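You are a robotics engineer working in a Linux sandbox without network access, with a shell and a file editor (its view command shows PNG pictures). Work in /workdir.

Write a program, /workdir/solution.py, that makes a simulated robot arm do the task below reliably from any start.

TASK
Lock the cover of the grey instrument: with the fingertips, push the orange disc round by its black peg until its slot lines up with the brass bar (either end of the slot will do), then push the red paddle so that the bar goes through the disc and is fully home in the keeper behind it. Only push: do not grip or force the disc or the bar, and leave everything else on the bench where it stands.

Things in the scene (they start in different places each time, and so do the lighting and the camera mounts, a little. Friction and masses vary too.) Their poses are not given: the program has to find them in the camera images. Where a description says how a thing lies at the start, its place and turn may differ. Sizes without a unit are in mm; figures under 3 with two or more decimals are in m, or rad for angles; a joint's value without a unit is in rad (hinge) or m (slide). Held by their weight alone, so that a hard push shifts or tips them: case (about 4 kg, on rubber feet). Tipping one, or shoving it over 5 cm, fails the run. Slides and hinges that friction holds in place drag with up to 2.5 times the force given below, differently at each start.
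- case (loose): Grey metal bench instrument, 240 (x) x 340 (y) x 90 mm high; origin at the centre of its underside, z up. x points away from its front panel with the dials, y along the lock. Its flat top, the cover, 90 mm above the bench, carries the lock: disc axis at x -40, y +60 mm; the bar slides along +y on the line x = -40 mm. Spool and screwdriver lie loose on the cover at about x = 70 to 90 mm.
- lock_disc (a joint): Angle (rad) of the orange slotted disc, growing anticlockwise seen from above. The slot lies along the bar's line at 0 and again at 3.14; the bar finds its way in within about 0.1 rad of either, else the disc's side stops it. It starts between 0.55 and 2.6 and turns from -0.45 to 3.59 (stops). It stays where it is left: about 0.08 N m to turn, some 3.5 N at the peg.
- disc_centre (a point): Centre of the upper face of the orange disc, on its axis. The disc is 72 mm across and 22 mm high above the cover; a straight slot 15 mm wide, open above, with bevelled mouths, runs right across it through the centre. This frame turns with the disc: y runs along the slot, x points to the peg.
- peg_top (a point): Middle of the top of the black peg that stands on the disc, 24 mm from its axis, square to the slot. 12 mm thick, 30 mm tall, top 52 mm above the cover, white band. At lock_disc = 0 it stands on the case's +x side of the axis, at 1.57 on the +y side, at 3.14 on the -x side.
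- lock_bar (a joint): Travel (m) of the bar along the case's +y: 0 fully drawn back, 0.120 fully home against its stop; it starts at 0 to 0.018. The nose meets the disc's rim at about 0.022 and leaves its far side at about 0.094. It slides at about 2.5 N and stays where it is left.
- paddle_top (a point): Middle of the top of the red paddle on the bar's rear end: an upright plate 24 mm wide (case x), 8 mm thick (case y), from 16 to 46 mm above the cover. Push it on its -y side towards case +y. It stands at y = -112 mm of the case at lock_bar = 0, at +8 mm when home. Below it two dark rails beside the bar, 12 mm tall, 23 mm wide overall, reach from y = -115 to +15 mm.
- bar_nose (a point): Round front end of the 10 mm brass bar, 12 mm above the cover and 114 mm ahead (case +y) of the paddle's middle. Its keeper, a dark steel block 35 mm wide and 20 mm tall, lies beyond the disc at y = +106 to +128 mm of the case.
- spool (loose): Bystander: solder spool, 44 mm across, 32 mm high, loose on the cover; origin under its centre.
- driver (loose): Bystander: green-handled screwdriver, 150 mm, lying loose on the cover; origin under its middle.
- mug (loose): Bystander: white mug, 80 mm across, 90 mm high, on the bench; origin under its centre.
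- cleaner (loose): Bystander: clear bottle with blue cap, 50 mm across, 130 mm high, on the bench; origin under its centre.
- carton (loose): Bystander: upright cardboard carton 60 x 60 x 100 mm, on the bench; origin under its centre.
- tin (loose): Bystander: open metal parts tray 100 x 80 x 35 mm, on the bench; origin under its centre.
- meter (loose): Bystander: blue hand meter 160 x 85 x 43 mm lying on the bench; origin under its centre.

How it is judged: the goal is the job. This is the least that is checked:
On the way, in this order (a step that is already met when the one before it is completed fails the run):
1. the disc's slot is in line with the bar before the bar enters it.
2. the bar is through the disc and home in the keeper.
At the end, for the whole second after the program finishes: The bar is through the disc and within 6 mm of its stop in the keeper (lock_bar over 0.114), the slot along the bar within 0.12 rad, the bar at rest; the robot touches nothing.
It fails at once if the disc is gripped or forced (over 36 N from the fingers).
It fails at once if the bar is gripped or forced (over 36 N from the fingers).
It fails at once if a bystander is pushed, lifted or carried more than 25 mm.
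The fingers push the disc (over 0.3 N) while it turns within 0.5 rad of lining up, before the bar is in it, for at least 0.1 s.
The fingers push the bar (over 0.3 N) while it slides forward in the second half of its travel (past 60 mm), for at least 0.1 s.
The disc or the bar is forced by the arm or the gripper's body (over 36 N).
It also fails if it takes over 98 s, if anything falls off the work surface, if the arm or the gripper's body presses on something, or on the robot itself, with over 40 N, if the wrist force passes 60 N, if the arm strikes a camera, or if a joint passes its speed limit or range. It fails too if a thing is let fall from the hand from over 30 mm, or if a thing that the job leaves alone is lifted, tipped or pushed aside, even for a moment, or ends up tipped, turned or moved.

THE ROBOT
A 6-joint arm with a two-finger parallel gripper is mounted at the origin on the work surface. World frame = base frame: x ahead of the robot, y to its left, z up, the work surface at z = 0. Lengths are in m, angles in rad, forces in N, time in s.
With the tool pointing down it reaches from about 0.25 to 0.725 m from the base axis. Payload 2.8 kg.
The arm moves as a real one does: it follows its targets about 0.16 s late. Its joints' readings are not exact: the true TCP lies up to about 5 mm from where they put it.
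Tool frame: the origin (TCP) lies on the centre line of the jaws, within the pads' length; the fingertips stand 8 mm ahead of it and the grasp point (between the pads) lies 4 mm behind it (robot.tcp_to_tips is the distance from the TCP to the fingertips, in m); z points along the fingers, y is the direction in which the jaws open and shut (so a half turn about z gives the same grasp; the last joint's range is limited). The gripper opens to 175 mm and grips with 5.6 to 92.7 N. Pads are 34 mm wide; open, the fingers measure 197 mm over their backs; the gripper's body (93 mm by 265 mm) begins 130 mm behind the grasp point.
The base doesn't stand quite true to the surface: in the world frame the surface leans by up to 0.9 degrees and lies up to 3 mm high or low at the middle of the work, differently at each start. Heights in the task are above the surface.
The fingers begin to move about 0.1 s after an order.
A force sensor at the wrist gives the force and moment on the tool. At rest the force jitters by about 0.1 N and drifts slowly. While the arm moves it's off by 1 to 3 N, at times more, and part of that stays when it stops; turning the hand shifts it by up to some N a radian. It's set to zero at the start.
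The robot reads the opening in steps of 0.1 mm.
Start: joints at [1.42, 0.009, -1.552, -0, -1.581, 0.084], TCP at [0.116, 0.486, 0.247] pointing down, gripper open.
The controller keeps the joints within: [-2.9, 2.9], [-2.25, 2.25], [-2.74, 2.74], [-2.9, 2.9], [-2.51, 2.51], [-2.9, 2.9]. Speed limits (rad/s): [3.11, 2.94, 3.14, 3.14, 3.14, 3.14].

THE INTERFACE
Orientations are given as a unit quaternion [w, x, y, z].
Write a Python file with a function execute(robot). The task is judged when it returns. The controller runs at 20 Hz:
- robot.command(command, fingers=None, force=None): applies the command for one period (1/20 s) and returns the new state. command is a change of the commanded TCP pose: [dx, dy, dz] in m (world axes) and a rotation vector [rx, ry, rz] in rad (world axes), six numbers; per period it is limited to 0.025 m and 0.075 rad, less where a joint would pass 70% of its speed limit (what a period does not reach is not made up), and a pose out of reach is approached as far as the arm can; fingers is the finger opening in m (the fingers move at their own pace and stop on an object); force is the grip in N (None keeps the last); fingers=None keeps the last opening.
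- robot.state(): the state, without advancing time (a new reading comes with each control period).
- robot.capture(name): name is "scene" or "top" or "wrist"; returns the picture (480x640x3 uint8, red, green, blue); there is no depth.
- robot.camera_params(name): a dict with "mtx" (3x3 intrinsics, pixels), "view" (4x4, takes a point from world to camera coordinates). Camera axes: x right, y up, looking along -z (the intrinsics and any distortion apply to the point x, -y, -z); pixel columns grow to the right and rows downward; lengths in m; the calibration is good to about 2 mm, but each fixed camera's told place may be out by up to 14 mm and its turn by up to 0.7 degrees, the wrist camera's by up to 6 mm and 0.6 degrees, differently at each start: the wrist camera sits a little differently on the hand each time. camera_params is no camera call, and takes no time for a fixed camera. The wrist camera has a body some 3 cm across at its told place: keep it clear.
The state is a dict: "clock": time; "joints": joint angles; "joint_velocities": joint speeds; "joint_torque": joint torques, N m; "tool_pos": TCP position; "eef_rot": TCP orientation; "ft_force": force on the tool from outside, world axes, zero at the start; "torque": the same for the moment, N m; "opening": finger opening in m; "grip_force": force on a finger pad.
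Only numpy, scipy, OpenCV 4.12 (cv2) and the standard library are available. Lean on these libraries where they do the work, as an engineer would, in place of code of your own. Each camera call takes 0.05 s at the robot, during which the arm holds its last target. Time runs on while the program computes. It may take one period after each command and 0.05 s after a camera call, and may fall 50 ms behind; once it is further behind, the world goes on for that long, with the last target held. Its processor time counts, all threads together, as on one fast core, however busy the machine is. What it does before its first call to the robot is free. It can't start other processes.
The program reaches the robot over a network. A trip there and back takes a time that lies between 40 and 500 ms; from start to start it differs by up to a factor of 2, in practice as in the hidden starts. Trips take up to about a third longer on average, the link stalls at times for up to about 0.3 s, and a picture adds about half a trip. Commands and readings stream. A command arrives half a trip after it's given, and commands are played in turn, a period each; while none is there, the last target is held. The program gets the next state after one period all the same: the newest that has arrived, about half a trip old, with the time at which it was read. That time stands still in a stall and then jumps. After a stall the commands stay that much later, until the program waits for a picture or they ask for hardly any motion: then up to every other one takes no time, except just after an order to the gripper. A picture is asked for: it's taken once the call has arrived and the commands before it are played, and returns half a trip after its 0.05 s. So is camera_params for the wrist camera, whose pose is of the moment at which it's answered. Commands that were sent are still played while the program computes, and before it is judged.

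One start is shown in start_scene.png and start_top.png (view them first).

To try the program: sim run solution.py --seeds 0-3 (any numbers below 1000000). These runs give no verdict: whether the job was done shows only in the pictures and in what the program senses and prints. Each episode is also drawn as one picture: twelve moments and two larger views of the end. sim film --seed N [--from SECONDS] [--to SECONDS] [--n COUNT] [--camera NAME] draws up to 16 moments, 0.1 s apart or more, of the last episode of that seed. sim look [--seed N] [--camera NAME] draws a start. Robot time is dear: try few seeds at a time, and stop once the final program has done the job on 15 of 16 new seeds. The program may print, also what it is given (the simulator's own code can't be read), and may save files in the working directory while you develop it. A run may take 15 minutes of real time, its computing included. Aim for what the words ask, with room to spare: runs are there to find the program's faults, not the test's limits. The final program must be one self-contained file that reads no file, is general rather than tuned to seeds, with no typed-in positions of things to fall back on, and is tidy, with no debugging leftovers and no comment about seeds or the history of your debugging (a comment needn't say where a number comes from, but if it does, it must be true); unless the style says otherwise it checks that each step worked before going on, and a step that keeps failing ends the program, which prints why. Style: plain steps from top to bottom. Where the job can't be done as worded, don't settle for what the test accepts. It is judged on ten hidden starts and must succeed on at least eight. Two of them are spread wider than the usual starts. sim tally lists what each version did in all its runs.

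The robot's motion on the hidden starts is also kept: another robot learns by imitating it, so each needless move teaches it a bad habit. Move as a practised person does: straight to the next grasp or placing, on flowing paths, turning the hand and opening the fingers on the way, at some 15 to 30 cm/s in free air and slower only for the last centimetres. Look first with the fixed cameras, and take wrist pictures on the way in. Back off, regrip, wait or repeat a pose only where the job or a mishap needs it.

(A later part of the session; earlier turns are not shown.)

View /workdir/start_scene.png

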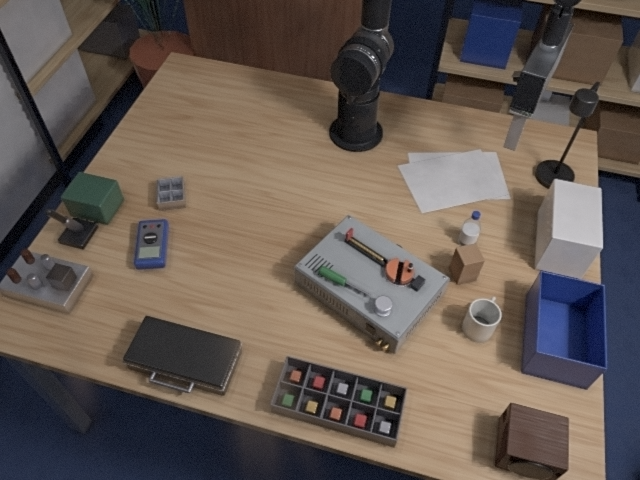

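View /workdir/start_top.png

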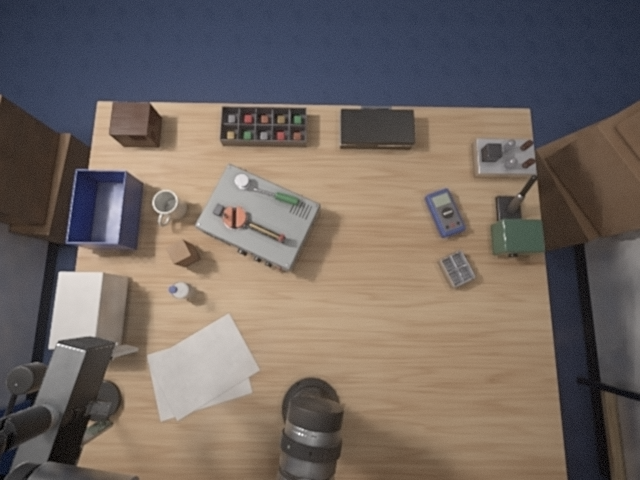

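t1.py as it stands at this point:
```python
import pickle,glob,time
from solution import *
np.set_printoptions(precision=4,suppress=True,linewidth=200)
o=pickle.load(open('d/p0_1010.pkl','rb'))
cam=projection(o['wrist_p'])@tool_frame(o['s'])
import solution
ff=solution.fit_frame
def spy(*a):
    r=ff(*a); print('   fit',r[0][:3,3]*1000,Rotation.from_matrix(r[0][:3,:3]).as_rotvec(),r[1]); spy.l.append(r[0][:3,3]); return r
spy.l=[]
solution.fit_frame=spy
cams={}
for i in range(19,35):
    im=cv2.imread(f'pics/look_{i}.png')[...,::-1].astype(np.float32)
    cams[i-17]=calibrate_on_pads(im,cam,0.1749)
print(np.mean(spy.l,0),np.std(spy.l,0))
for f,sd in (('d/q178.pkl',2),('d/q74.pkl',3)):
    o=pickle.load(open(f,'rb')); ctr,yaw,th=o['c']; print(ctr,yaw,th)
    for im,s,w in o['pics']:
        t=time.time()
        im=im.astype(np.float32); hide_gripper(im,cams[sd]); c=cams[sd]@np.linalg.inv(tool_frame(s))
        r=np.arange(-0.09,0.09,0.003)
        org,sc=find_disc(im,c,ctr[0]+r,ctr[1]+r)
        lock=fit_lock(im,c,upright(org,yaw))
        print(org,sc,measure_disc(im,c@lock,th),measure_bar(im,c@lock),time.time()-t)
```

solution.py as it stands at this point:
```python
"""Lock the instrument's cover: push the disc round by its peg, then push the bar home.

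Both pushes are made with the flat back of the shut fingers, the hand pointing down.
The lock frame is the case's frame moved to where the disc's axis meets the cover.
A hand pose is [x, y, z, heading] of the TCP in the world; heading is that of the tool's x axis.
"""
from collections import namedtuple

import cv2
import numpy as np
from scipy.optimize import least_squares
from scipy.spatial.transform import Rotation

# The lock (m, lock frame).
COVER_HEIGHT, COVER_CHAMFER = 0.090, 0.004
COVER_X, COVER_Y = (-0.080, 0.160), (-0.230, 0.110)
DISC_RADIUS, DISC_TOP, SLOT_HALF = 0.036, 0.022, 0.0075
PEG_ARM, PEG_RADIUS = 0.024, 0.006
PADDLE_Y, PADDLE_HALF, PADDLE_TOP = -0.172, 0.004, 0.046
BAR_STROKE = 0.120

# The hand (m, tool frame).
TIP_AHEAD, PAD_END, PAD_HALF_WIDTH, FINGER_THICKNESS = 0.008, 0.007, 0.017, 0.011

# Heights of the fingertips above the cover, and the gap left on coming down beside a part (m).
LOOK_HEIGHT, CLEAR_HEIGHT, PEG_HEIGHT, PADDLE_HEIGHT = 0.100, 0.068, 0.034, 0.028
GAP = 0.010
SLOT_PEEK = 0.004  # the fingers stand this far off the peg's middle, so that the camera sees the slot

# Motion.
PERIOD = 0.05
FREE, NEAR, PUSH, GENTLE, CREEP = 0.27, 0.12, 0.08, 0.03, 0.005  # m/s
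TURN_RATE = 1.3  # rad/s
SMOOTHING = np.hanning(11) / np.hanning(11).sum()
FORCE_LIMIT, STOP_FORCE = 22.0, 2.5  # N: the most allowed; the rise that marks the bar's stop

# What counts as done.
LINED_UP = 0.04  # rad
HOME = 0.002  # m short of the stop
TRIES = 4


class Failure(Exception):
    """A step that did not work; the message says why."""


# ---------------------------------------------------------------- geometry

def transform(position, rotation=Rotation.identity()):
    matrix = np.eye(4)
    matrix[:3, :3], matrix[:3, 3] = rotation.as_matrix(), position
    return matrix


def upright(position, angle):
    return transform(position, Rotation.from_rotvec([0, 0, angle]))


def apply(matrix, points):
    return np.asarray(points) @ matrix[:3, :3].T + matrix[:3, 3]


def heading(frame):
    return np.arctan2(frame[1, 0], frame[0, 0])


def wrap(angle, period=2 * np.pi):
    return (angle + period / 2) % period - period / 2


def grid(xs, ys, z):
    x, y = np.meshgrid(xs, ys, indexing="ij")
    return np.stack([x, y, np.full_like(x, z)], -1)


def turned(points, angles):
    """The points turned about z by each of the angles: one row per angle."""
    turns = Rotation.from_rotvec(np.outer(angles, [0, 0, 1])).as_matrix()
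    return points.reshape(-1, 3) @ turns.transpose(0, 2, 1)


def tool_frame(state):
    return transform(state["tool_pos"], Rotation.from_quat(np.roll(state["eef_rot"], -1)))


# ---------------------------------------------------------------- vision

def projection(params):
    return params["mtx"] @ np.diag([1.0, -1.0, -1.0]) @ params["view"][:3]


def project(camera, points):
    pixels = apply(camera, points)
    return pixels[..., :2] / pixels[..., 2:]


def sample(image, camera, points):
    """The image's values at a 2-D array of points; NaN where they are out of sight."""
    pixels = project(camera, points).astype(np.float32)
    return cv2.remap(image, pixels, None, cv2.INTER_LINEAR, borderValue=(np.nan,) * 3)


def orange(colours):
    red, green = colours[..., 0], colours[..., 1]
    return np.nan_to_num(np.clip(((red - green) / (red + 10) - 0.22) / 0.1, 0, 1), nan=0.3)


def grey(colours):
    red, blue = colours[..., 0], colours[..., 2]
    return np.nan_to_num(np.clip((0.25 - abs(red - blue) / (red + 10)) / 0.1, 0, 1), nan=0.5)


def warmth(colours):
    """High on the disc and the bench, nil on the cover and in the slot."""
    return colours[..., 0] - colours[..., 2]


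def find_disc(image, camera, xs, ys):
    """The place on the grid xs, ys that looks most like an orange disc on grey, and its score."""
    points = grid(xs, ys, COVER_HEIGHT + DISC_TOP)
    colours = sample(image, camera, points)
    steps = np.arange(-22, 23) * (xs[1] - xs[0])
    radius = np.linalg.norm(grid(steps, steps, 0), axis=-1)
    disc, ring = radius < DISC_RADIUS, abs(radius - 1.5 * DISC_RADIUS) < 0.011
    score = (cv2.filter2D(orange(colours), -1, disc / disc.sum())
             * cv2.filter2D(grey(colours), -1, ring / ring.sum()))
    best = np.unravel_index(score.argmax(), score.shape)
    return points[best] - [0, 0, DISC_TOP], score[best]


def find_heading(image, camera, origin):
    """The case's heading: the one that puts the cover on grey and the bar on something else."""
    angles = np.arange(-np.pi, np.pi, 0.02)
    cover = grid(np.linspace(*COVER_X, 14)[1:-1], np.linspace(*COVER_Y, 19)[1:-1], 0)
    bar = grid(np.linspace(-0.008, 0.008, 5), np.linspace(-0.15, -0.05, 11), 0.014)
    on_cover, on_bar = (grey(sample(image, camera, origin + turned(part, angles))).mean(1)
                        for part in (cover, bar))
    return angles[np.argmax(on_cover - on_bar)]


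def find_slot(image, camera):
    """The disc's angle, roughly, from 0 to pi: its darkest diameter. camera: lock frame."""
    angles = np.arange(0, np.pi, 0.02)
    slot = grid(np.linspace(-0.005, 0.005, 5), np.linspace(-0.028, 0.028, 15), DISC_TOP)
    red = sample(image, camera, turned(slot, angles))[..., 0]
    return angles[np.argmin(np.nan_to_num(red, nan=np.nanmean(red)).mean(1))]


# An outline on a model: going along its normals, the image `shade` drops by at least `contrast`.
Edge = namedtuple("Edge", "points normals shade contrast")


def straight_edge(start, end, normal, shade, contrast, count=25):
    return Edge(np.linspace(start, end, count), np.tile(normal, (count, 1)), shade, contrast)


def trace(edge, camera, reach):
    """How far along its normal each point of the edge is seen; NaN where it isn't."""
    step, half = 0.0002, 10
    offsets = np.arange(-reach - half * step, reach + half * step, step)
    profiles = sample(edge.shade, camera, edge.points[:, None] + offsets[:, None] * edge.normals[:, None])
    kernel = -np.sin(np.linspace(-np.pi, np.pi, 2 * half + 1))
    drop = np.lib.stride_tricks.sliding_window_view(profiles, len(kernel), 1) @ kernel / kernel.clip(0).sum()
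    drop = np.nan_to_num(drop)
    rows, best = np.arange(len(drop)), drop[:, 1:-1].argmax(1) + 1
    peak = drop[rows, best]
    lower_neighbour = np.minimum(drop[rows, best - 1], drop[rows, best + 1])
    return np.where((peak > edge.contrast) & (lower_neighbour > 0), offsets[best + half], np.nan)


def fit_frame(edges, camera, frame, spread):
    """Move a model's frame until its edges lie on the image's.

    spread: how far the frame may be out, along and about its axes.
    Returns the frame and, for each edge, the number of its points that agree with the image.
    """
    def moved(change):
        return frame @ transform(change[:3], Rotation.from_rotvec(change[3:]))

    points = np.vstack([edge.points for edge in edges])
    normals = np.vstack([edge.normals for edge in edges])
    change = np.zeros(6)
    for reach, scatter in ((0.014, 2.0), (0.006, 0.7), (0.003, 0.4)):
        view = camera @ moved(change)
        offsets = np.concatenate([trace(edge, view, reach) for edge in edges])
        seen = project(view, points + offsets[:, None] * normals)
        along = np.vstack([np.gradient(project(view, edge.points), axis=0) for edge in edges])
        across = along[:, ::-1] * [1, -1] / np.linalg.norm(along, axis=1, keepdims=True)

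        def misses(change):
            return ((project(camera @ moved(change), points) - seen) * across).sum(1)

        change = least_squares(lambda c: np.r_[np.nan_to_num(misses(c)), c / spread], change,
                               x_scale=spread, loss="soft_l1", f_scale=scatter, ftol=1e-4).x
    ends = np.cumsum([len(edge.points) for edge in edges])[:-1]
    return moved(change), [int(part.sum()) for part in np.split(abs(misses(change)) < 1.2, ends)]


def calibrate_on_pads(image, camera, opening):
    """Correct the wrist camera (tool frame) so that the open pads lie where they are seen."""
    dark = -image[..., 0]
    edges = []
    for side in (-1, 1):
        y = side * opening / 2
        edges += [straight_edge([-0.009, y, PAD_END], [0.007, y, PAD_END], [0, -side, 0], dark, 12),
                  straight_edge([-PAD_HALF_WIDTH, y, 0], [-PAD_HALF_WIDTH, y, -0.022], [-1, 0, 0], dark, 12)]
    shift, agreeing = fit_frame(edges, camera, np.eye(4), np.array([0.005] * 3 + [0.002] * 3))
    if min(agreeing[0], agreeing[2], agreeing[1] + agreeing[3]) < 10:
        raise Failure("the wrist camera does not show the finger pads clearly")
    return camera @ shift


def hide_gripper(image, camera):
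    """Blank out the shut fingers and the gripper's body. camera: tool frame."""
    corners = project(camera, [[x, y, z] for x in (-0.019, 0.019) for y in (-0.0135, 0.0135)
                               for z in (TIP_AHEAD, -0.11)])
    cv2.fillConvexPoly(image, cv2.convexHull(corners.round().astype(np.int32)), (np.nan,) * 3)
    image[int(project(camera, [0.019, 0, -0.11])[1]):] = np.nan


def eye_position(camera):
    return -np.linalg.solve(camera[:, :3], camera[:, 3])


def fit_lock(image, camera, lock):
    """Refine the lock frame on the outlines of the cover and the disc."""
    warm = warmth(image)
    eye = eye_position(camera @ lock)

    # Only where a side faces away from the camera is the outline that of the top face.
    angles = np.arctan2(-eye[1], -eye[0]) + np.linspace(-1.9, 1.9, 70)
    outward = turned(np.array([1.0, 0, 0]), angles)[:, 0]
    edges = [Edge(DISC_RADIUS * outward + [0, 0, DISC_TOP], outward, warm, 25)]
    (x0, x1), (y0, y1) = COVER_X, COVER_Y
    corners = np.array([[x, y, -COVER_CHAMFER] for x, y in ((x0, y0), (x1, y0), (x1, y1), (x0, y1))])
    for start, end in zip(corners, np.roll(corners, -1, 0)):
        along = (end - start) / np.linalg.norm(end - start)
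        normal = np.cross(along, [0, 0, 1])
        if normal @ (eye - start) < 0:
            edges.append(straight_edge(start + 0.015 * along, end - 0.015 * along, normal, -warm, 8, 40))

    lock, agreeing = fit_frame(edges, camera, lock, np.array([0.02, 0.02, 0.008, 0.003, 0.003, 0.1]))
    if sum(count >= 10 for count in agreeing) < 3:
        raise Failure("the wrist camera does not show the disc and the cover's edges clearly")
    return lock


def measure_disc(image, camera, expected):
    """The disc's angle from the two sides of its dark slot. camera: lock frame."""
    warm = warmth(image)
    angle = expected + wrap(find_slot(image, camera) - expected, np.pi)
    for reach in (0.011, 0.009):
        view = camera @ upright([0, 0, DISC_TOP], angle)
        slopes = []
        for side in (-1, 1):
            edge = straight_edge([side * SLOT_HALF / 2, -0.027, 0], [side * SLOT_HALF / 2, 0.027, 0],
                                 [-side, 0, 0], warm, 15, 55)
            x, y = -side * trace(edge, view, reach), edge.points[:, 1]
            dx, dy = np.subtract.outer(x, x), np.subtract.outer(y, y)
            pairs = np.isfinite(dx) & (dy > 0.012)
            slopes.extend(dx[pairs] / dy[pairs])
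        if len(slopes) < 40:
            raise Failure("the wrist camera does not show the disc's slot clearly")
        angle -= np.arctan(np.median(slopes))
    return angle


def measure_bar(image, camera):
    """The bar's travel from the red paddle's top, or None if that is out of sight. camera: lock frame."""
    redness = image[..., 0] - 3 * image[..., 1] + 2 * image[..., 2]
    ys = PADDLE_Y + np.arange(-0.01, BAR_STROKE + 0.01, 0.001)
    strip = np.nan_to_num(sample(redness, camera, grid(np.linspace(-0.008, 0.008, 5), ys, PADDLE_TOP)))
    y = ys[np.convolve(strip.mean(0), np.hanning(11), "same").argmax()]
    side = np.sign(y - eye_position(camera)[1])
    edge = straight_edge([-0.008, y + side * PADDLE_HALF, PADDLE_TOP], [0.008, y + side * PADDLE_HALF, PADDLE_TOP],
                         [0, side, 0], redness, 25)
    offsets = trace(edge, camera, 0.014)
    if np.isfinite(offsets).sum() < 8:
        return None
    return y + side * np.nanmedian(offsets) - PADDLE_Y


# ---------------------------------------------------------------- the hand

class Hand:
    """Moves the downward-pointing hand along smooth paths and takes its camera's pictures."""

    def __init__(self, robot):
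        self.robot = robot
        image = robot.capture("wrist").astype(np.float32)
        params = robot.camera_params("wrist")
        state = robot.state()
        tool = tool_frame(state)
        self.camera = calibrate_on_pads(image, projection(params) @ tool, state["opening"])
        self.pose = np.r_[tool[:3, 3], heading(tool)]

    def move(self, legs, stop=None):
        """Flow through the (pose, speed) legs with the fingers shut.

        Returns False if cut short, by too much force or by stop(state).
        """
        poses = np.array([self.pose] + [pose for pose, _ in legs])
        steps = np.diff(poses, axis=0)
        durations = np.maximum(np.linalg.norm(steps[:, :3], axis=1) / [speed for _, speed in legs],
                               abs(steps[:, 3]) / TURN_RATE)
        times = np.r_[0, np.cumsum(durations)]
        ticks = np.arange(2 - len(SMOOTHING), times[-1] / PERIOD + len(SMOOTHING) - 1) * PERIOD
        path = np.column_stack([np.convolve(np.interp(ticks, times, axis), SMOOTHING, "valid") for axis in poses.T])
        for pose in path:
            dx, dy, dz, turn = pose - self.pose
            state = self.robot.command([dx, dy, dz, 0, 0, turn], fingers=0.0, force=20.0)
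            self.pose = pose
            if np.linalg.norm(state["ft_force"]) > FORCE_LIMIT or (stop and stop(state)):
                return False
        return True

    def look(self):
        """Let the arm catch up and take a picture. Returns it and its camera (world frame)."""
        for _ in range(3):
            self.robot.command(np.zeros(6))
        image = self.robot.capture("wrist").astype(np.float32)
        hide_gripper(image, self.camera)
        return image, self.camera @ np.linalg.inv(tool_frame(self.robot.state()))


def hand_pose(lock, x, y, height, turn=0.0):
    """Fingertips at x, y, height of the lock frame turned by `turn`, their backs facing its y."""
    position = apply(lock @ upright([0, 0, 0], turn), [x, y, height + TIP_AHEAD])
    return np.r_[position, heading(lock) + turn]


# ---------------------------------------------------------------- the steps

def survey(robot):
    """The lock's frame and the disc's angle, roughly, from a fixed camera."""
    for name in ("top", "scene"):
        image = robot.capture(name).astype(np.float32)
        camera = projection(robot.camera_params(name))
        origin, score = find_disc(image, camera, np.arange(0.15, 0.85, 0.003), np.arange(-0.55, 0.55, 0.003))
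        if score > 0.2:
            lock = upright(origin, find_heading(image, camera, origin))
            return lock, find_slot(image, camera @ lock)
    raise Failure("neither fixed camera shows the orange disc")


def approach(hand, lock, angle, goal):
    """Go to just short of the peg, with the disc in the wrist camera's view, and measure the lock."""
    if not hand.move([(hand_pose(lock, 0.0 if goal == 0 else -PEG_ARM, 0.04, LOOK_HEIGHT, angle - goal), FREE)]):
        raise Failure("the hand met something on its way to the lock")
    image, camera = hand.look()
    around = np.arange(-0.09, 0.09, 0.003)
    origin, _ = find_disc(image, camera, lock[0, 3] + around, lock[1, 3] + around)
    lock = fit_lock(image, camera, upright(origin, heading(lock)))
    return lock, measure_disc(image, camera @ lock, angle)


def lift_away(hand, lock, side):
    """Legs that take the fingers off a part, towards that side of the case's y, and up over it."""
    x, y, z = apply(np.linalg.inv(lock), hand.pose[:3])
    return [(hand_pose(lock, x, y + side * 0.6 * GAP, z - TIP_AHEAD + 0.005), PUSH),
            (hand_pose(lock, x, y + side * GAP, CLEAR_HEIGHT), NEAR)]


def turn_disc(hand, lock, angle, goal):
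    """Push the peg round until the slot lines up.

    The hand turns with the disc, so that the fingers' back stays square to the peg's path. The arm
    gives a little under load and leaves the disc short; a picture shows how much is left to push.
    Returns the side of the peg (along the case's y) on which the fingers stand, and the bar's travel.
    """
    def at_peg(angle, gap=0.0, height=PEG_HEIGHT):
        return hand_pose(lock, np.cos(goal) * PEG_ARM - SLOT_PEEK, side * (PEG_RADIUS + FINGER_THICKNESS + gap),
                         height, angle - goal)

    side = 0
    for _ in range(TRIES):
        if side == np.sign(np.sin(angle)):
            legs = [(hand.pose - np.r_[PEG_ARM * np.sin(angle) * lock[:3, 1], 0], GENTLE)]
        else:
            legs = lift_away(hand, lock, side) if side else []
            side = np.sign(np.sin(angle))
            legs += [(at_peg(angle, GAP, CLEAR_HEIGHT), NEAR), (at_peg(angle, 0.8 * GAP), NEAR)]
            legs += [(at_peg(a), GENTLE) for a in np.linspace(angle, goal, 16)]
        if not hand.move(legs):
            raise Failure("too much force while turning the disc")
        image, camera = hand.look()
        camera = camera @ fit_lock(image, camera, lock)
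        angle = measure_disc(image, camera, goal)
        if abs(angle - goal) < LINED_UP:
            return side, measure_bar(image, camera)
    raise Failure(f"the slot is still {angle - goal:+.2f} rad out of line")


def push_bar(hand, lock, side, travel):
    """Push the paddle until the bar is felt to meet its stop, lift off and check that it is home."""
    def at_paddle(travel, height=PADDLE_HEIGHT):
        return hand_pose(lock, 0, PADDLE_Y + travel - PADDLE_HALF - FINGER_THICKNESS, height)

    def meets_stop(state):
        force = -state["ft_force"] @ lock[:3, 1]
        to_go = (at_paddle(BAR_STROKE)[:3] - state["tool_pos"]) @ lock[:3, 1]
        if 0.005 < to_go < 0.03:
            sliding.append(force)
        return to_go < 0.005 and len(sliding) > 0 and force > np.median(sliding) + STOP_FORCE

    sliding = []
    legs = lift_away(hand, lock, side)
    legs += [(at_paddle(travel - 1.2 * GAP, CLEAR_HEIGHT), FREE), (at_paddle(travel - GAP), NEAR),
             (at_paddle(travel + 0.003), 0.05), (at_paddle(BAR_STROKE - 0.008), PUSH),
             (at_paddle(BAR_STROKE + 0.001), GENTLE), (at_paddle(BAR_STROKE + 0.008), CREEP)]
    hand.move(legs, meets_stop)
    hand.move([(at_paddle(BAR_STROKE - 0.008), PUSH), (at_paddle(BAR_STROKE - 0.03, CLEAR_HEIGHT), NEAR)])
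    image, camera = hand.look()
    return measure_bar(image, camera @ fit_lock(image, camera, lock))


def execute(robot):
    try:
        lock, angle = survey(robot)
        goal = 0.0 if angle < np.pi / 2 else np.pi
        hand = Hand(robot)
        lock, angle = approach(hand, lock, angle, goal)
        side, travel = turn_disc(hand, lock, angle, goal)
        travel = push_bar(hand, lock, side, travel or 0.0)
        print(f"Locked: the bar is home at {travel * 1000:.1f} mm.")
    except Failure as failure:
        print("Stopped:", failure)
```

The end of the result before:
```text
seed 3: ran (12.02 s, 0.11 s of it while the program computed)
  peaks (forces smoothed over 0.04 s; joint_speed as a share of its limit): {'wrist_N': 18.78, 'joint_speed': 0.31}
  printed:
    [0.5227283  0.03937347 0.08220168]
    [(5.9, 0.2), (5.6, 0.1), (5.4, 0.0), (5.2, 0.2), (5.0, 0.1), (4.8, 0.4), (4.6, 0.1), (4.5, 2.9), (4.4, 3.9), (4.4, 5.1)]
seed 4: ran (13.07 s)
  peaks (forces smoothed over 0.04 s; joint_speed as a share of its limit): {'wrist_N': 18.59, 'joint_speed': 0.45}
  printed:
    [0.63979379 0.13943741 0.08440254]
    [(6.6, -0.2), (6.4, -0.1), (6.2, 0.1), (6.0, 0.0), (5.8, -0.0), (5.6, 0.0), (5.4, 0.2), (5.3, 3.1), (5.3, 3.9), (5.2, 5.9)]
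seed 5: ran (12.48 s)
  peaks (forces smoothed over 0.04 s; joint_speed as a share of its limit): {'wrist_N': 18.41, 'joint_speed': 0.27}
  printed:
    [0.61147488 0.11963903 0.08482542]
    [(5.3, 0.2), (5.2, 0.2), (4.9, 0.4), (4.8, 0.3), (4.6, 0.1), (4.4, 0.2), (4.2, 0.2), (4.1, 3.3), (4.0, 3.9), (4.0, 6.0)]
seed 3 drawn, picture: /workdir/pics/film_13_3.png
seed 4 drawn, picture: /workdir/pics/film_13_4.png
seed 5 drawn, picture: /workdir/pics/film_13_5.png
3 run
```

```bash
cd /workdir; python - <<'E'
s=open('solution.py').read()
def rep(a,b):
    global s
    assert a in s,a
    s=s.replace(a,b)
rep("LOOK_HEIGHT, CLEAR_HEIGHT, PEG_HEIGHT, PADDLE_HEIGHT = 0.100, 0.068, 0.034, 0.028","LOOK_HEIGHT, CLEAR_HEIGHT, PEG_HEIGHT, PADDLE_HEIGHT = 0.095, 0.066, 0.033, 0.029")
rep("FINGER_THICKNESS = 0.008, 0.007, 0.017, 0.011\n","FINGER_THICKNESS = 0.008, 0.007, 0.017, 0.011\nTOUCH_HEIGHT = TIP_AHEAD + 0.0047  # of the TCP over the cover as pictured when the tips touch it (measured)\n")
rep("[x, y, height + TIP_AHEAD]","[x, y, height + TOUCH_HEIGHT]")
rep('''def lift_away(hand, lock, side):
    """Legs that take the fingers off a part, towards that side of the case's y, and up over it."""
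    x, y, z = apply(np.linalg.inv(lock), hand.pose[:3])
    return [(hand_pose(lock, x, y + side * 0.6 * GAP, z - TIP_AHEAD + 0.005), PUSH),
            (hand_pose(lock, x, y + side * GAP, CLEAR_HEIGHT), NEAR)]
''','''def lift_away(hand, lock, back):
    """Legs that take the fingers off a part, by `back` along the case's y, and up above the lock."""
    x, y, z = apply(np.linalg.inv(lock), hand.pose[:3])
    return [(hand_pose(lock, x, y + 0.6 * back, z - TOUCH_HEIGHT + 0.005), PUSH),
            (hand_pose(lock, x, y + back, CLEAR_HEIGHT), NEAR)]
''')
rep("legs = lift_away(hand, lock, side) if side else []","legs = lift_away(hand, lock, side * BACK_OFF) if side else []")
rep("# Heights of the fingertips above the cover, and the gap left on coming down beside a part (m).","# Heights of the fingertips above the cover (m).")
rep("GAP = 0.010\n","GAP, BACK_OFF = 0.010, 0.015  # from a part, on coming down beside it and on leaving it\n")
rep("HOME = 0.002  # m short of the stop","HOME = 0.003  # m short of the stop, as pictured")
rep("0.03, 0.005  # m/s","0.03, 0.006  # m/s")
rep('''"""The bar's travel from the red paddle's top, or None if that is out of sight. camera: lock frame."""''','''"""The travel that the red paddle's top shows the bar to have made; 0 if hidden. camera: lock frame."""''')
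rep('''< 8:
        return None''','''< 8:
        return 0.0''')
s=s[:s.index("    sliding = []\n")]+'''    legs = lift_away(hand, lock, side * BACK_OFF)
    for _ in range(TRIES):
        sliding = []
        legs += [(at_paddle(travel - 1.2 * GAP, CLEAR_HEIGHT), FREE), (at_paddle(travel - GAP), NEAR)]
        legs += [(at_paddle(end), speed)
                 for end, speed in ((BAR_STROKE - 0.012, PUSH), (BAR_STROKE - 0.003, GENTLE), (BAR_STROKE + 0.008, CREEP))
                 if end > travel - GAP]
        hand.move(legs, meets_stop)
        hand.move(lift_away(hand, lock, -2 * BACK_OFF))
        image, camera = hand.look()
        travel = measure_bar(image, camera @ fit_lock(image, camera, lock))
        if travel > BAR_STROKE - HOME:
            return
        if travel < BAR_STROKE / 2:
            raise Failure("the bar does not go through the disc")
        legs = []
    raise Failure(f"the bar stays {(BAR_STROKE - travel) * 1000:.0f} mm short of its stop")


def execute(robot):
    try:
        lock, angle = survey(robot)
        goal = 0.0 if angle < np.pi / 2 else np.pi
        hand = Hand(robot)
        lock, angle = approach(hand, lock, angle, goal)
        side, travel = turn_disc(hand, lock, angle, goal)
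        push_bar(hand, lock, side, travel)
        print("Locked: the bar is through the disc and home.")
    except Failure as failure:
        print("Stopped:", failure)
'''
open('solution.py','w').write(s)
E
cat > clr.py <<'E'
import pickle
from solution import *
o=pickle.load(open('d/p0_1011.pkl','rb')); o2=pickle.load(open('d/p0_1010.pkl','rb'))
o=o if abs(o['top_p']['view'][0,3]+0.0197)<1e-3 else o2
for n,a,b in (('lamp head',(27,378),(584,102)),('white box corner',(129,277),(555,181)),('lamp base',(103,401),(555,173))):
    X=cv2.triangulatePoints(projection(o['top_p']),projection(o['scene_p']),np.array(a,float),np.array(b,float)); print(n,(X[:3]/X[3]).T)
    if n=='lamp head': lamp=(X[:3]/X[3])[:,0]
for tgt,h in (((.5,.35),-2.2),((.45,.3),-2.2),((.55,.3),-1.3),((.6,0),-2.1),((.5,.35),2.2)):
    best=9
    for u in np.linspace(0,1,100):
        p=np.array([.116,.486,.247])*(1-u)+np.r_[tgt,.195]*u; q=apply(np.linalg.inv(upright(p,1.336*(1-u)+h*u)),lamp)
        best=min(best,np.linalg.norm(np.maximum([abs(q[0])-.0465,abs(q[1])-.1325,.134-q[2]],0)))
        if u==0: b0=best
    print(tgt,h,round(b0,3),round(best,3))
# smoothed paths in lock frame
class R:
    def command(s,c,**k): s.p.append(h.pose+np.r_[c[:3],c[5]]); return dict(ft_force=np.zeros(3),tool_pos=s.p[-1][:3])
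def gap(P,c,half,top):
    return min(max(np.linalg.norm(np.maximum(abs(apply(np.linalg.inv(upright(p[:3],p[3])),np.r_[c,0])[:2])-np.add([.017,.011],half[:2]),0))-half[2],p[2]-TOUCH_HEIGHT-top) for p in P)
lock=np.eye(4); h=Hand.__new__(Hand); h.robot=R()
def stop(): raise StopIteration
h.look=stop
for th,goal in ((1.5,0),(1.7,np.pi)):
  for dx in (-.03,0,.03):
   for dy in (-.03,0,.03):
    h.robot.p=[]; h.pose=hand_pose(lock,(0 if goal==0 else -PEG_ARM)+dx,.04+dy,LOOK_HEIGHT,th-goal)
    try: turn_disc(h,lock,th,goal)
    except StopIteration: pass
    P=[p for p in h.robot.p if p[2]-TOUCH_HEIGHT>0.037]; print(round(gap(P,PEG_ARM*np.array([np.cos(th),np.sin(th)]),[0,0,.006],.052),4),end=' ')
  h.robot.p=[]; h.pose[1]-=.003
  try: push_bar(h,lock,1,0.01)
  except StopIteration: pass
  P=h.robot.p; k=np.argmin([p[1] for p in P])
  print('| over peg',gap([p for p in P[:k] if p[2]-TOUCH_HEIGHT>0.04],[.024*np.cos(goal),0],[0,0,.006],.052),'paddle',gap([p for p in P[:k+10] if p[2]-TOUCH_HEIGHT>0.036],[0,-.162],[.012,.004,0],.046))
E
python clr.py
```

```text
lamp head [[0.19392913 0.59322993 0.46259856]]
white box corner [[0.40617636 0.52765134 0.36910624]]
lamp base [[0.06125362 0.64696708 0.09740597]]
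(0.5, 0.35) -2.2 0.076 0.004
(0.45, 0.3) -2.2 0.076 0.016
(0.55, 0.3) -1.3 0.076 0.023
(0.6, 0) -2.1 0.076 0.075
(0.5, 0.35) 2.2 0.076 0.076
0.0076 0.0075 0.0076 0.0072 0.0078 0.0078 0.0075 0.0072 0.0074 | over peg 0.005357413578132049 paddle 0.008654136480044414
0.0077 0.0075 0.0073 0.0073 0.0079 0.0073 0.0076 0.0074 0.0079 | over peg 0.005357413578132049 paddle 0.008770474393097707
```

```bash
cd /workdir; python - <<'E'
import pickle,cv2,numpy as np
o=pickle.load(open('d/p0_1010.pkl','rb'))
a=cv2.resize(o['top'][240:480,0:240,::-1],None,fx=4,fy=4,interpolation=cv2.INTER_CUBIC)
b=cv2.resize(o['scene'][40:280,400:640,::-1],None,fx=4,fy=4,interpolation=cv2.INTER_CUBIC)
cv2.imwrite('z.png',np.hstack([a,b]))
E
```

View /workdir/z.png

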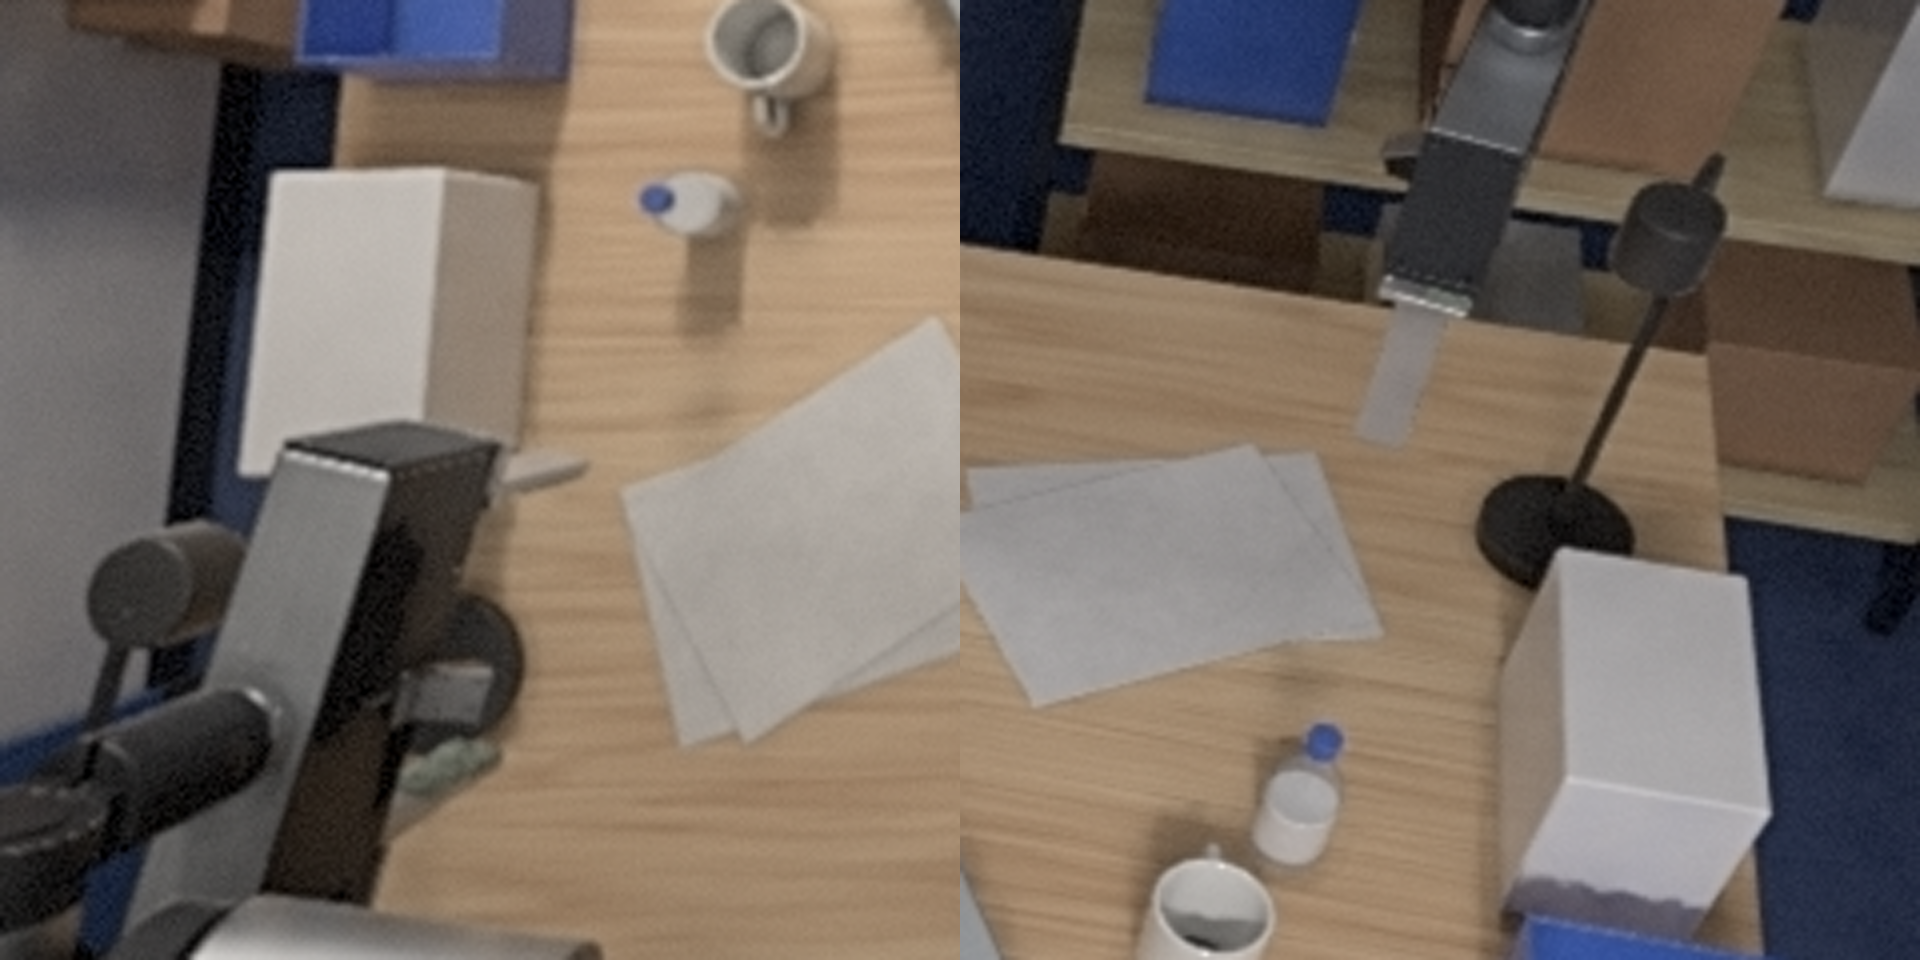

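```bash
cd /workdir; python - <<'E'
import pickle
from solution import *
o=pickle.load(open('d/p0_1010.pkl','rb'))
A=lambda x,y:np.array([x/4,240+y/4]); B=lambda x,y:np.array([400+(x-960)/4,40+y/4])
for n,a,b in (('lamp top',A(137,590),B(1683,208)),('box',A(443,170),B(1568,778)),('cap',A(655,200),B(1324,740)),('paper',A(933,318),B(1035,705))):
    X=cv2.triangulatePoints(projection(o['top_p']),projection(o['scene_p']),a,b); print(n,(X[:3]/X[3]).T)
E
```

```text
lamp top [[0.15607645 0.61598663 0.41429795]]
box [[0.40397094 0.6284366  0.13794828]]
cap [[0.37981516 0.47674312 0.10550589]]
paper [[ 0.28081211  0.28564662 -0.0215243 ]]
```

```bash
cd /workdir; python - <<'E'
from solution import *
lamp=np.array([.156,.616,.43])
class R:
    def command(s,c,**k): s.p.append(h.pose+np.r_[c[:3],c[5]]); return dict(ft_force=np.zeros(3))
h=Hand.__new__(Hand); h.robot=R()
for tgt,hd in (((.5,.38),-2.2),((.45,.3),-2.2),((.6,.3),-1.3),((.64,.14),-1.8),((.6,0),-2.1),((.5,.35),2.2)):
  out=[]
  for d in (0,.06,.1):
    h.pose=np.array([.116,.486,.247,1.336]); h.robot.p=[]; t=np.r_[tgt,.198,hd]; v=t[:3]-h.pose[:3]
    h.move([(h.pose+np.r_[d*v/np.linalg.norm(v),0],FREE),(t,FREE)])
    out.append(round(float(min(np.linalg.norm(np.maximum(abs(apply(np.linalg.inv(upright(p[:3],p[3])),lamp)[:2])-[.0465,.1325],0)) for p in h.robot.p))-.035,3))
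  print(tgt,hd,out)
E
```

```text
(0.5, 0.38) -2.2 [-0.018, -0.001, 0.015]
(0.45, 0.3) -2.2 [-0.001, 0.022, 0.041]
(0.6, 0.3) -1.3 [0.008, 0.026, 0.041]
(0.64, 0.14) -1.8 [0.03, 0.052, 0.054]
(0.6, 0) -2.1 [0.05, 0.054, 0.054]
(0.5, 0.35) 2.2 [0.054, 0.054, 0.054]
```

```bash
cd /workdir; python - <<'E'
s=open('solution.py').read()
def rep(a,b):
    global s
    assert a in s,a
    s=s.replace(a,b)
rep('''    if not hand.move([(hand_pose(lock, 0.0 if goal == 0 else -PEG_ARM, 0.04, LOOK_HEIGHT, angle - goal), FREE)]):
''','''    target = hand_pose(lock, 0.0 if goal == 0 else -PEG_ARM, 0.04, LOOK_HEIGHT, angle - goal)
    way = target[:3] - hand.pose[:3]
    under_way = hand.pose + np.r_[LEAD_OUT * way / np.linalg.norm(way), 0]
    if not hand.move([(under_way, FREE), (target, FREE)]):
''')
rep("TURN_RATE = 1.3  # rad/s\n","TURN_RATE = 1.3  # rad/s\nLEAD_OUT = 0.12  # m covered before the hand starts to turn: its long body must clear the desk lamp\n")
open('solution.py','w').write(s)
import pickle,glob,numpy as np
for f in sorted(glob.glob('d/r*')):
    o=pickle.load(open(f,'rb')); L=o['log']
    print([(round(float(abs(p[2]['joint_velocities']).max()),3),round(L[p[3]][1]['clock']-p[2]['clock'],2),round(float(np.linalg.norm(L[p[3]+2][1]['tool_pos']-p[2]['tool_pos']))*1000,1)) for p in o['pics'][2:] if p[3]<len(L)])
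E
cat solution.py tail.py > dev.py; sim run dev.py --seeds 7-10
```

```text
[(0.009, 0.05, 0.4)]
[(0.009, 0.07, 0.5), (0.007, 0.05, 0.0), (0.006, 0.05, 0.0), (0.004, 0.04, 0.0), (0.002, 0.05, 0.0)]
[(0.009, 0.05, 0.4), (0.009, 0.05, 0.4)]
[(0.011, 0.04, 0.7), (0.002, 0.05, 0.1), (0.001, 0.05, 0.0)]
[(0.009, 0.04, 0.5), (0.006, 0.05, 0.1)]
[(0.007, 0.06, 0.3), (0.005, 0.05, 0.2), (0.002, 0.06, 0.0)]
seed 7: ran (14.29 s, 0.12 s of it while the program computed)
  peaks (forces smoothed over 0.04 s; joint_speed as a share of its limit): {'wrist_N': 15.87, 'joint_speed': 0.35}
  printed:
       survey ([0.558, 0.236], -0.28, 1.14)
       fit_frame ([-0.1, -1.9, -2.7], [0.0, 0.0, -0.005], [25, 25, 25, 25])
       fit_frame ([556.8, 235.1, 90.4], [0.002, 0.011, -0.299], [46, 0, 32, 40, 10])
       measure_disc 1.16
       fit_frame ([555.9, 237.3, 89.3], [0.001, 0.011, -0.304], [4, 32, 40, 33, 0])
       measure_disc 0.009
       measure_bar 0.0142
       fit_frame ([554.4, 238.6, 88.3], [-0.006, 0.011, -0.3], [61, 39, 40, 38, 0])
       measure_bar 0.1182
    Locked: the bar is through the disc and home.
    d/r18134_12126.pkl
seed 8: ran (16.99 s, 0.07 s of it while the program computed)
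  peaks (forces smoothed over 0.04 s; joint_speed as a share of its limit): {'wrist_N': 16.84, 'joint_speed': 0.3}
  printed:
       survey ([0.555, 0.26], 0.32, 2.32)
       fit_frame ([-0.7, -2.2, -2.3], [-0.0, -0.0, 0.005], [25, 25, 25, 25])
       fit_frame ([547.2, 266.7, 83.6], [-0.011, 0.01, 0.306], [40, 25, 30, 22, 26])
       measure_disc 2.337
       fit_frame ([547.3, 265.9, 83.1], [-0.011, 0.013, 0.322], [28, 40, 40, 40, 0])
       measure_disc 2.972
       fit_frame ([547.4, 265.9, 83.0], [-0.011, 0.014, 0.319], [27, 40, 40, 40, 0])
       measure_disc 3.121
       measure_bar 0.0058
       fit_frame ([545.6, 267.7, 83.0], [-0.019, 0.011, 0.318], [53, 39, 40, 39, 0])
       measure_bar 0.1182
    Locked: the bar is through the disc and home.
    d/r18136_12129.pkl
seed 9: ran (17.52 s, 0.16 s of it while the program computed)
  peaks (forces smoothed over 0.04 s; joint_speed as a share of its limit): {'wrist_N': 14.19, 'joint_speed': 0.31}
  printed:
       survey ([0.624, -0.097], 0.3, 2.0)
       fit_frame ([1.3, 2.0, -2.7], [0.0, -0.0, -0.001], [25, 25, 25, 25])
       fit_frame ([606.7, -101.9, 82.9], [-0.014, 0.009, 0.304], [51, 11, 31, 13, 27])
       measure_disc 2.027
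       fit_frame ([606.3, -102.7, 82.8], [-0.005, 0.012, 0.31], [25, 39, 36, 40, 0])
       measure_disc 3.003
       fit_frame ([606.4, -102.8, 82.9], [-0.004, 0.012, 0.307], [26, 38, 36, 40, 0])
       measure_disc 3.12
       measure_bar 0.0154
       fit_frame ([605.6, -100.7, 83.1], [-0.013, 0.007, 0.306], [49, 38, 40, 33, 0])
       measure_bar 0.1184
    Locked: the bar is through the disc and home.
    d/r18137_12131.pkl
seed 10: ran (18.52 s, 0.08 s of it while the program computed)
  peaks (forces smoothed over 0.04 s; joint_speed as a share of its limit): {'wrist_N': 14.35, 'joint_speed': 0.32}
  printed:
       survey ([0.657, -0.034], -0.4, 1.62)
       fit_frame ([-2.5, -5.1, 1.6], [0.001, -0.0, -0.006], [25, 25, 25, 25])
       fit_frame ([656.1, -30.7, 85.6], [0.004, 0.02, -0.39], [48, 0, 36, 0, 30])
       measure_disc 1.608
       fit_frame ([653.0, -32.5, 83.7], [0.005, 0.019, -0.384], [31, 40, 39, 40, 0])
       measure_disc 2.82
       fit_frame ([653.1, -32.6, 83.5], [0.004, 0.02, -0.387], [29, 40, 38, 40, 0])
       measure_disc 3.09
       fit_frame ([653.2, -32.6, 83.4], [0.004, 0.02, -0.388], [30, 40, 38, 40, 0])
       measure_disc 3.145
       measure_bar 0.0012
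       fit_frame ([653.3, -30.1, 84.3], [-0.005, 0.02, -0.388], [53, 39, 40, 36, 0])
       measure_bar 0.1184
    Locked: the bar is through the disc and home.
    d/r18138_12128.pkl
seed 7 drawn, picture: /workdir/pics/film_17_7.png
seed 8 drawn, picture: /workdir/pics/film_17_8.png
seed 9 drawn, picture: /workdir/pics/film_17_9.png
seed 10 drawn, picture: /workdir/pics/film_17_10.png
4 run
```

```bash
cd /workdir; cat > reg.py <<'E'
import pickle,sys,glob
from solution import *
A=[];B=[];C=[];D=[]
for f in sorted(glob.glob('d/r*')):
    o=pickle.load(open(f,'rb')); P=o['pics']
    if len(P)<5: continue
    class R:
        i=-1
        def capture(s,n): s.i+=1; return P[s.i][1]
        def camera_params(s,n): return o['par'][n]
        def state(s): return P[s.i][2]
        def command(s,*a,**k): return P[s.i][2]
    r=R(); lock,a=survey(r); goal=0. if a<np.pi/2 else np.pi; h=Hand(r); lock,a=approach(h,lock,a,goal); t=a-goal
    im,c=h.look(); short=np.sin(measure_disc(im,c@fit_lock(im,c,lock),goal))*24
    r.i=len(P)-2; im,c=h.look(); l2=fit_lock(im,c,lock); d=apply(np.linalg.inv(l2),lock[:3,3])*1000
    print(f,round(t,2),round(short,1),d.round(1))
    A+=[[np.cos(t)-1,-np.sin(t),1,0],[np.sin(t),np.cos(t)-1,0,1]];B+=[d[0],d[1]]; C.append([1,np.sin(t)]);D.append(short)
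print('bx,by,cx,cy',np.linalg.lstsq(A,B)[0].round(1),'give,b',np.linalg.lstsq(C,D)[0].round(1))
E
python reg.py
```

```text
d/r17851_4989.pkl -1.36 4.7 [1.7 0.7 2.1]
d/r17958_6814.pkl 0.74 0.2 [ 1.3 -3.7 -0.4]
d/r17958_6815.pkl -0.56 1.6 [ 0.8 -0.9 -0.6]
d/r17958_6817.pkl 0.66 0.5 [ 1.2 -3.3  0.5]
d/r17961_6813.pkl -1.34 4.1 [ 2.6  0.2 -0.5]
d/r18134_12126.pkl 1.16 0.2 [ 3.3 -2.7  2.1]
d/r18136_12129.pkl -0.8 4.0 [ 1.2 -1.5  0.7]
d/r18137_12131.pkl -1.11 3.3 [ 0.8 -1.4 -0.2]
d/r18138_12128.pkl -1.53 7.6 [2.8 0.4 1.4]
bx,by,cx,cy [-1.8 -0.6  1.  -2.2] give,b [ 2.1 -2.6]
```

```bash
cd /workdir; python - <<'E'
s=open('solution.py').read()
def rep(a,b):
    global s
    assert a in s,a
    s=s.replace(a,b)
rep("TOUCH_HEIGHT = TIP_AHEAD + 0.0047  # of the TCP over the cover as pictured when the tips touch it (measured)\n",
"PICTURE_BIAS = (-0.0022, 0.0, 0.0047)  # where the wrist camera puts the lock, less where it is (measured)\n")
s=s.replace("TOUCH_HEIGHT","TIP_AHEAD")
rep("self.camera @ np.linalg.inv(tool_frame(self.robot.state()))","self.camera @ transform(PICTURE_BIAS) @ np.linalg.inv(tool_frame(self.robot.state()))")
rep("SLOT_PEEK = 0.004 ","SLOT_PEEK = 0.005 ")
rep("legs += [(at_peg(a), GENTLE) for","legs += [(at_peg(a, -LEAST_GIVE), GENTLE) for")
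rep("SMOOTHING = ","LEAST_GIVE = 0.001  # m that the arm yields even to a light push\nSMOOTHING = ")
rep("LINED_UP = 0.04 ","LINED_UP = 0.045 ")
rep("gives a little under load and leaves the disc short;","yields under load and may leave the disc short;")
open('solution.py','w').write(s)
t=s.replace("at_peg(a, -LEAST_GIVE)","at_peg(a, -0.006 if side>0 else -LEAST_GIVE)").replace("(BAR_STROKE + 0.008, CREEP)","(BAR_STROKE + (0.008 if _ else -0.0029), CREEP)")
open('dev.py','w').write(t+open('tail.py').read())
E
sim run dev.py --seeds 11,14
```

```text
seed 11: ran (11.76 s, 0.07 s of it while the program computed)
  peaks (forces smoothed over 0.04 s; joint_speed as a share of its limit): {'wrist_N': 11.99, 'joint_speed': 0.39}
  printed:
       survey ([0.51, 0.167], -0.52, 0.86)
       fit_frame ([-3.9, 2.1, 1.4], [-0.001, 0.0, 0.002], [25, 25, 25, 25])
       fit_frame ([524.7, 167.4, 86.8], [-0.014, 0.004, -0.517], [52, 3, 40, 40, 8])
       measure_disc 0.856
       fit_frame ([523.7, 167.8, 85.0], [-0.021, 0.006, -0.521], [5, 32, 40, 33, 0])
       measure_disc -0.093
       fit_frame ([523.6, 168.0, 84.9], [-0.019, 0.005, -0.513], [20, 33, 40, 33, 0])
    Stopped: the wrist camera does not show the disc's slot clearly
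    d/r18205_15872.pkl
seed 14: ran (24.82 s, 0.05 s of it while the program computed)
  peaks (forces smoothed over 0.04 s; joint_speed as a share of its limit): {'wrist_N': 11.36, 'joint_speed': 0.33}
  printed:
       survey ([0.525, 0.047], 0.42, 1.84)
       fit_frame ([-1.4, 0.2, -2.4], [0.0, -0.0, -0.001], [25, 25, 25, 25])
       fit_frame ([524.8, 34.0, 88.0], [-0.01, -0.004, 0.394], [52, 0, 32, 18, 28])
       measure_disc 1.87
       fit_frame ([523.9, 34.5, 87.8], [-0.003, 0.002, 0.4], [30, 40, 38, 40, 0])
       measure_disc 3.349
       fit_frame ([523.5, 35.7, 87.4], [-0.009, -0.002, 0.392], [32, 40, 37, 40, 0])
       measure_disc 3.228
       fit_frame ([523.5, 35.7, 87.5], [-0.009, -0.0, 0.395], [33, 40, 37, 40, 0])
       measure_disc 3.162
       measure_bar 0.008
       fit_frame ([522.6, 36.8, 89.0], [-0.011, -0.002, 0.396], [46, 39, 40, 39, 0])
       measure_bar 0.1146
       fit_frame ([522.6, 36.9, 88.8], [-0.011, -0.002, 0.396], [45, 39, 40, 39, 0])
       measure_bar 0.1166
       fit_frame ([522.7, 36.7, 88.8], [-0.011, -0.002, 0.396], [48, 39, 40, 39, 0])
       measure_bar 0.1186
    Locked: the bar is through the disc and home.
    d/r18215_15873.pkl
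seed 11 drawn, picture: /workdir/pics/film_19_11.png
seed 14 drawn, picture: /workdir/pics/film_19_14.png
2 run
```

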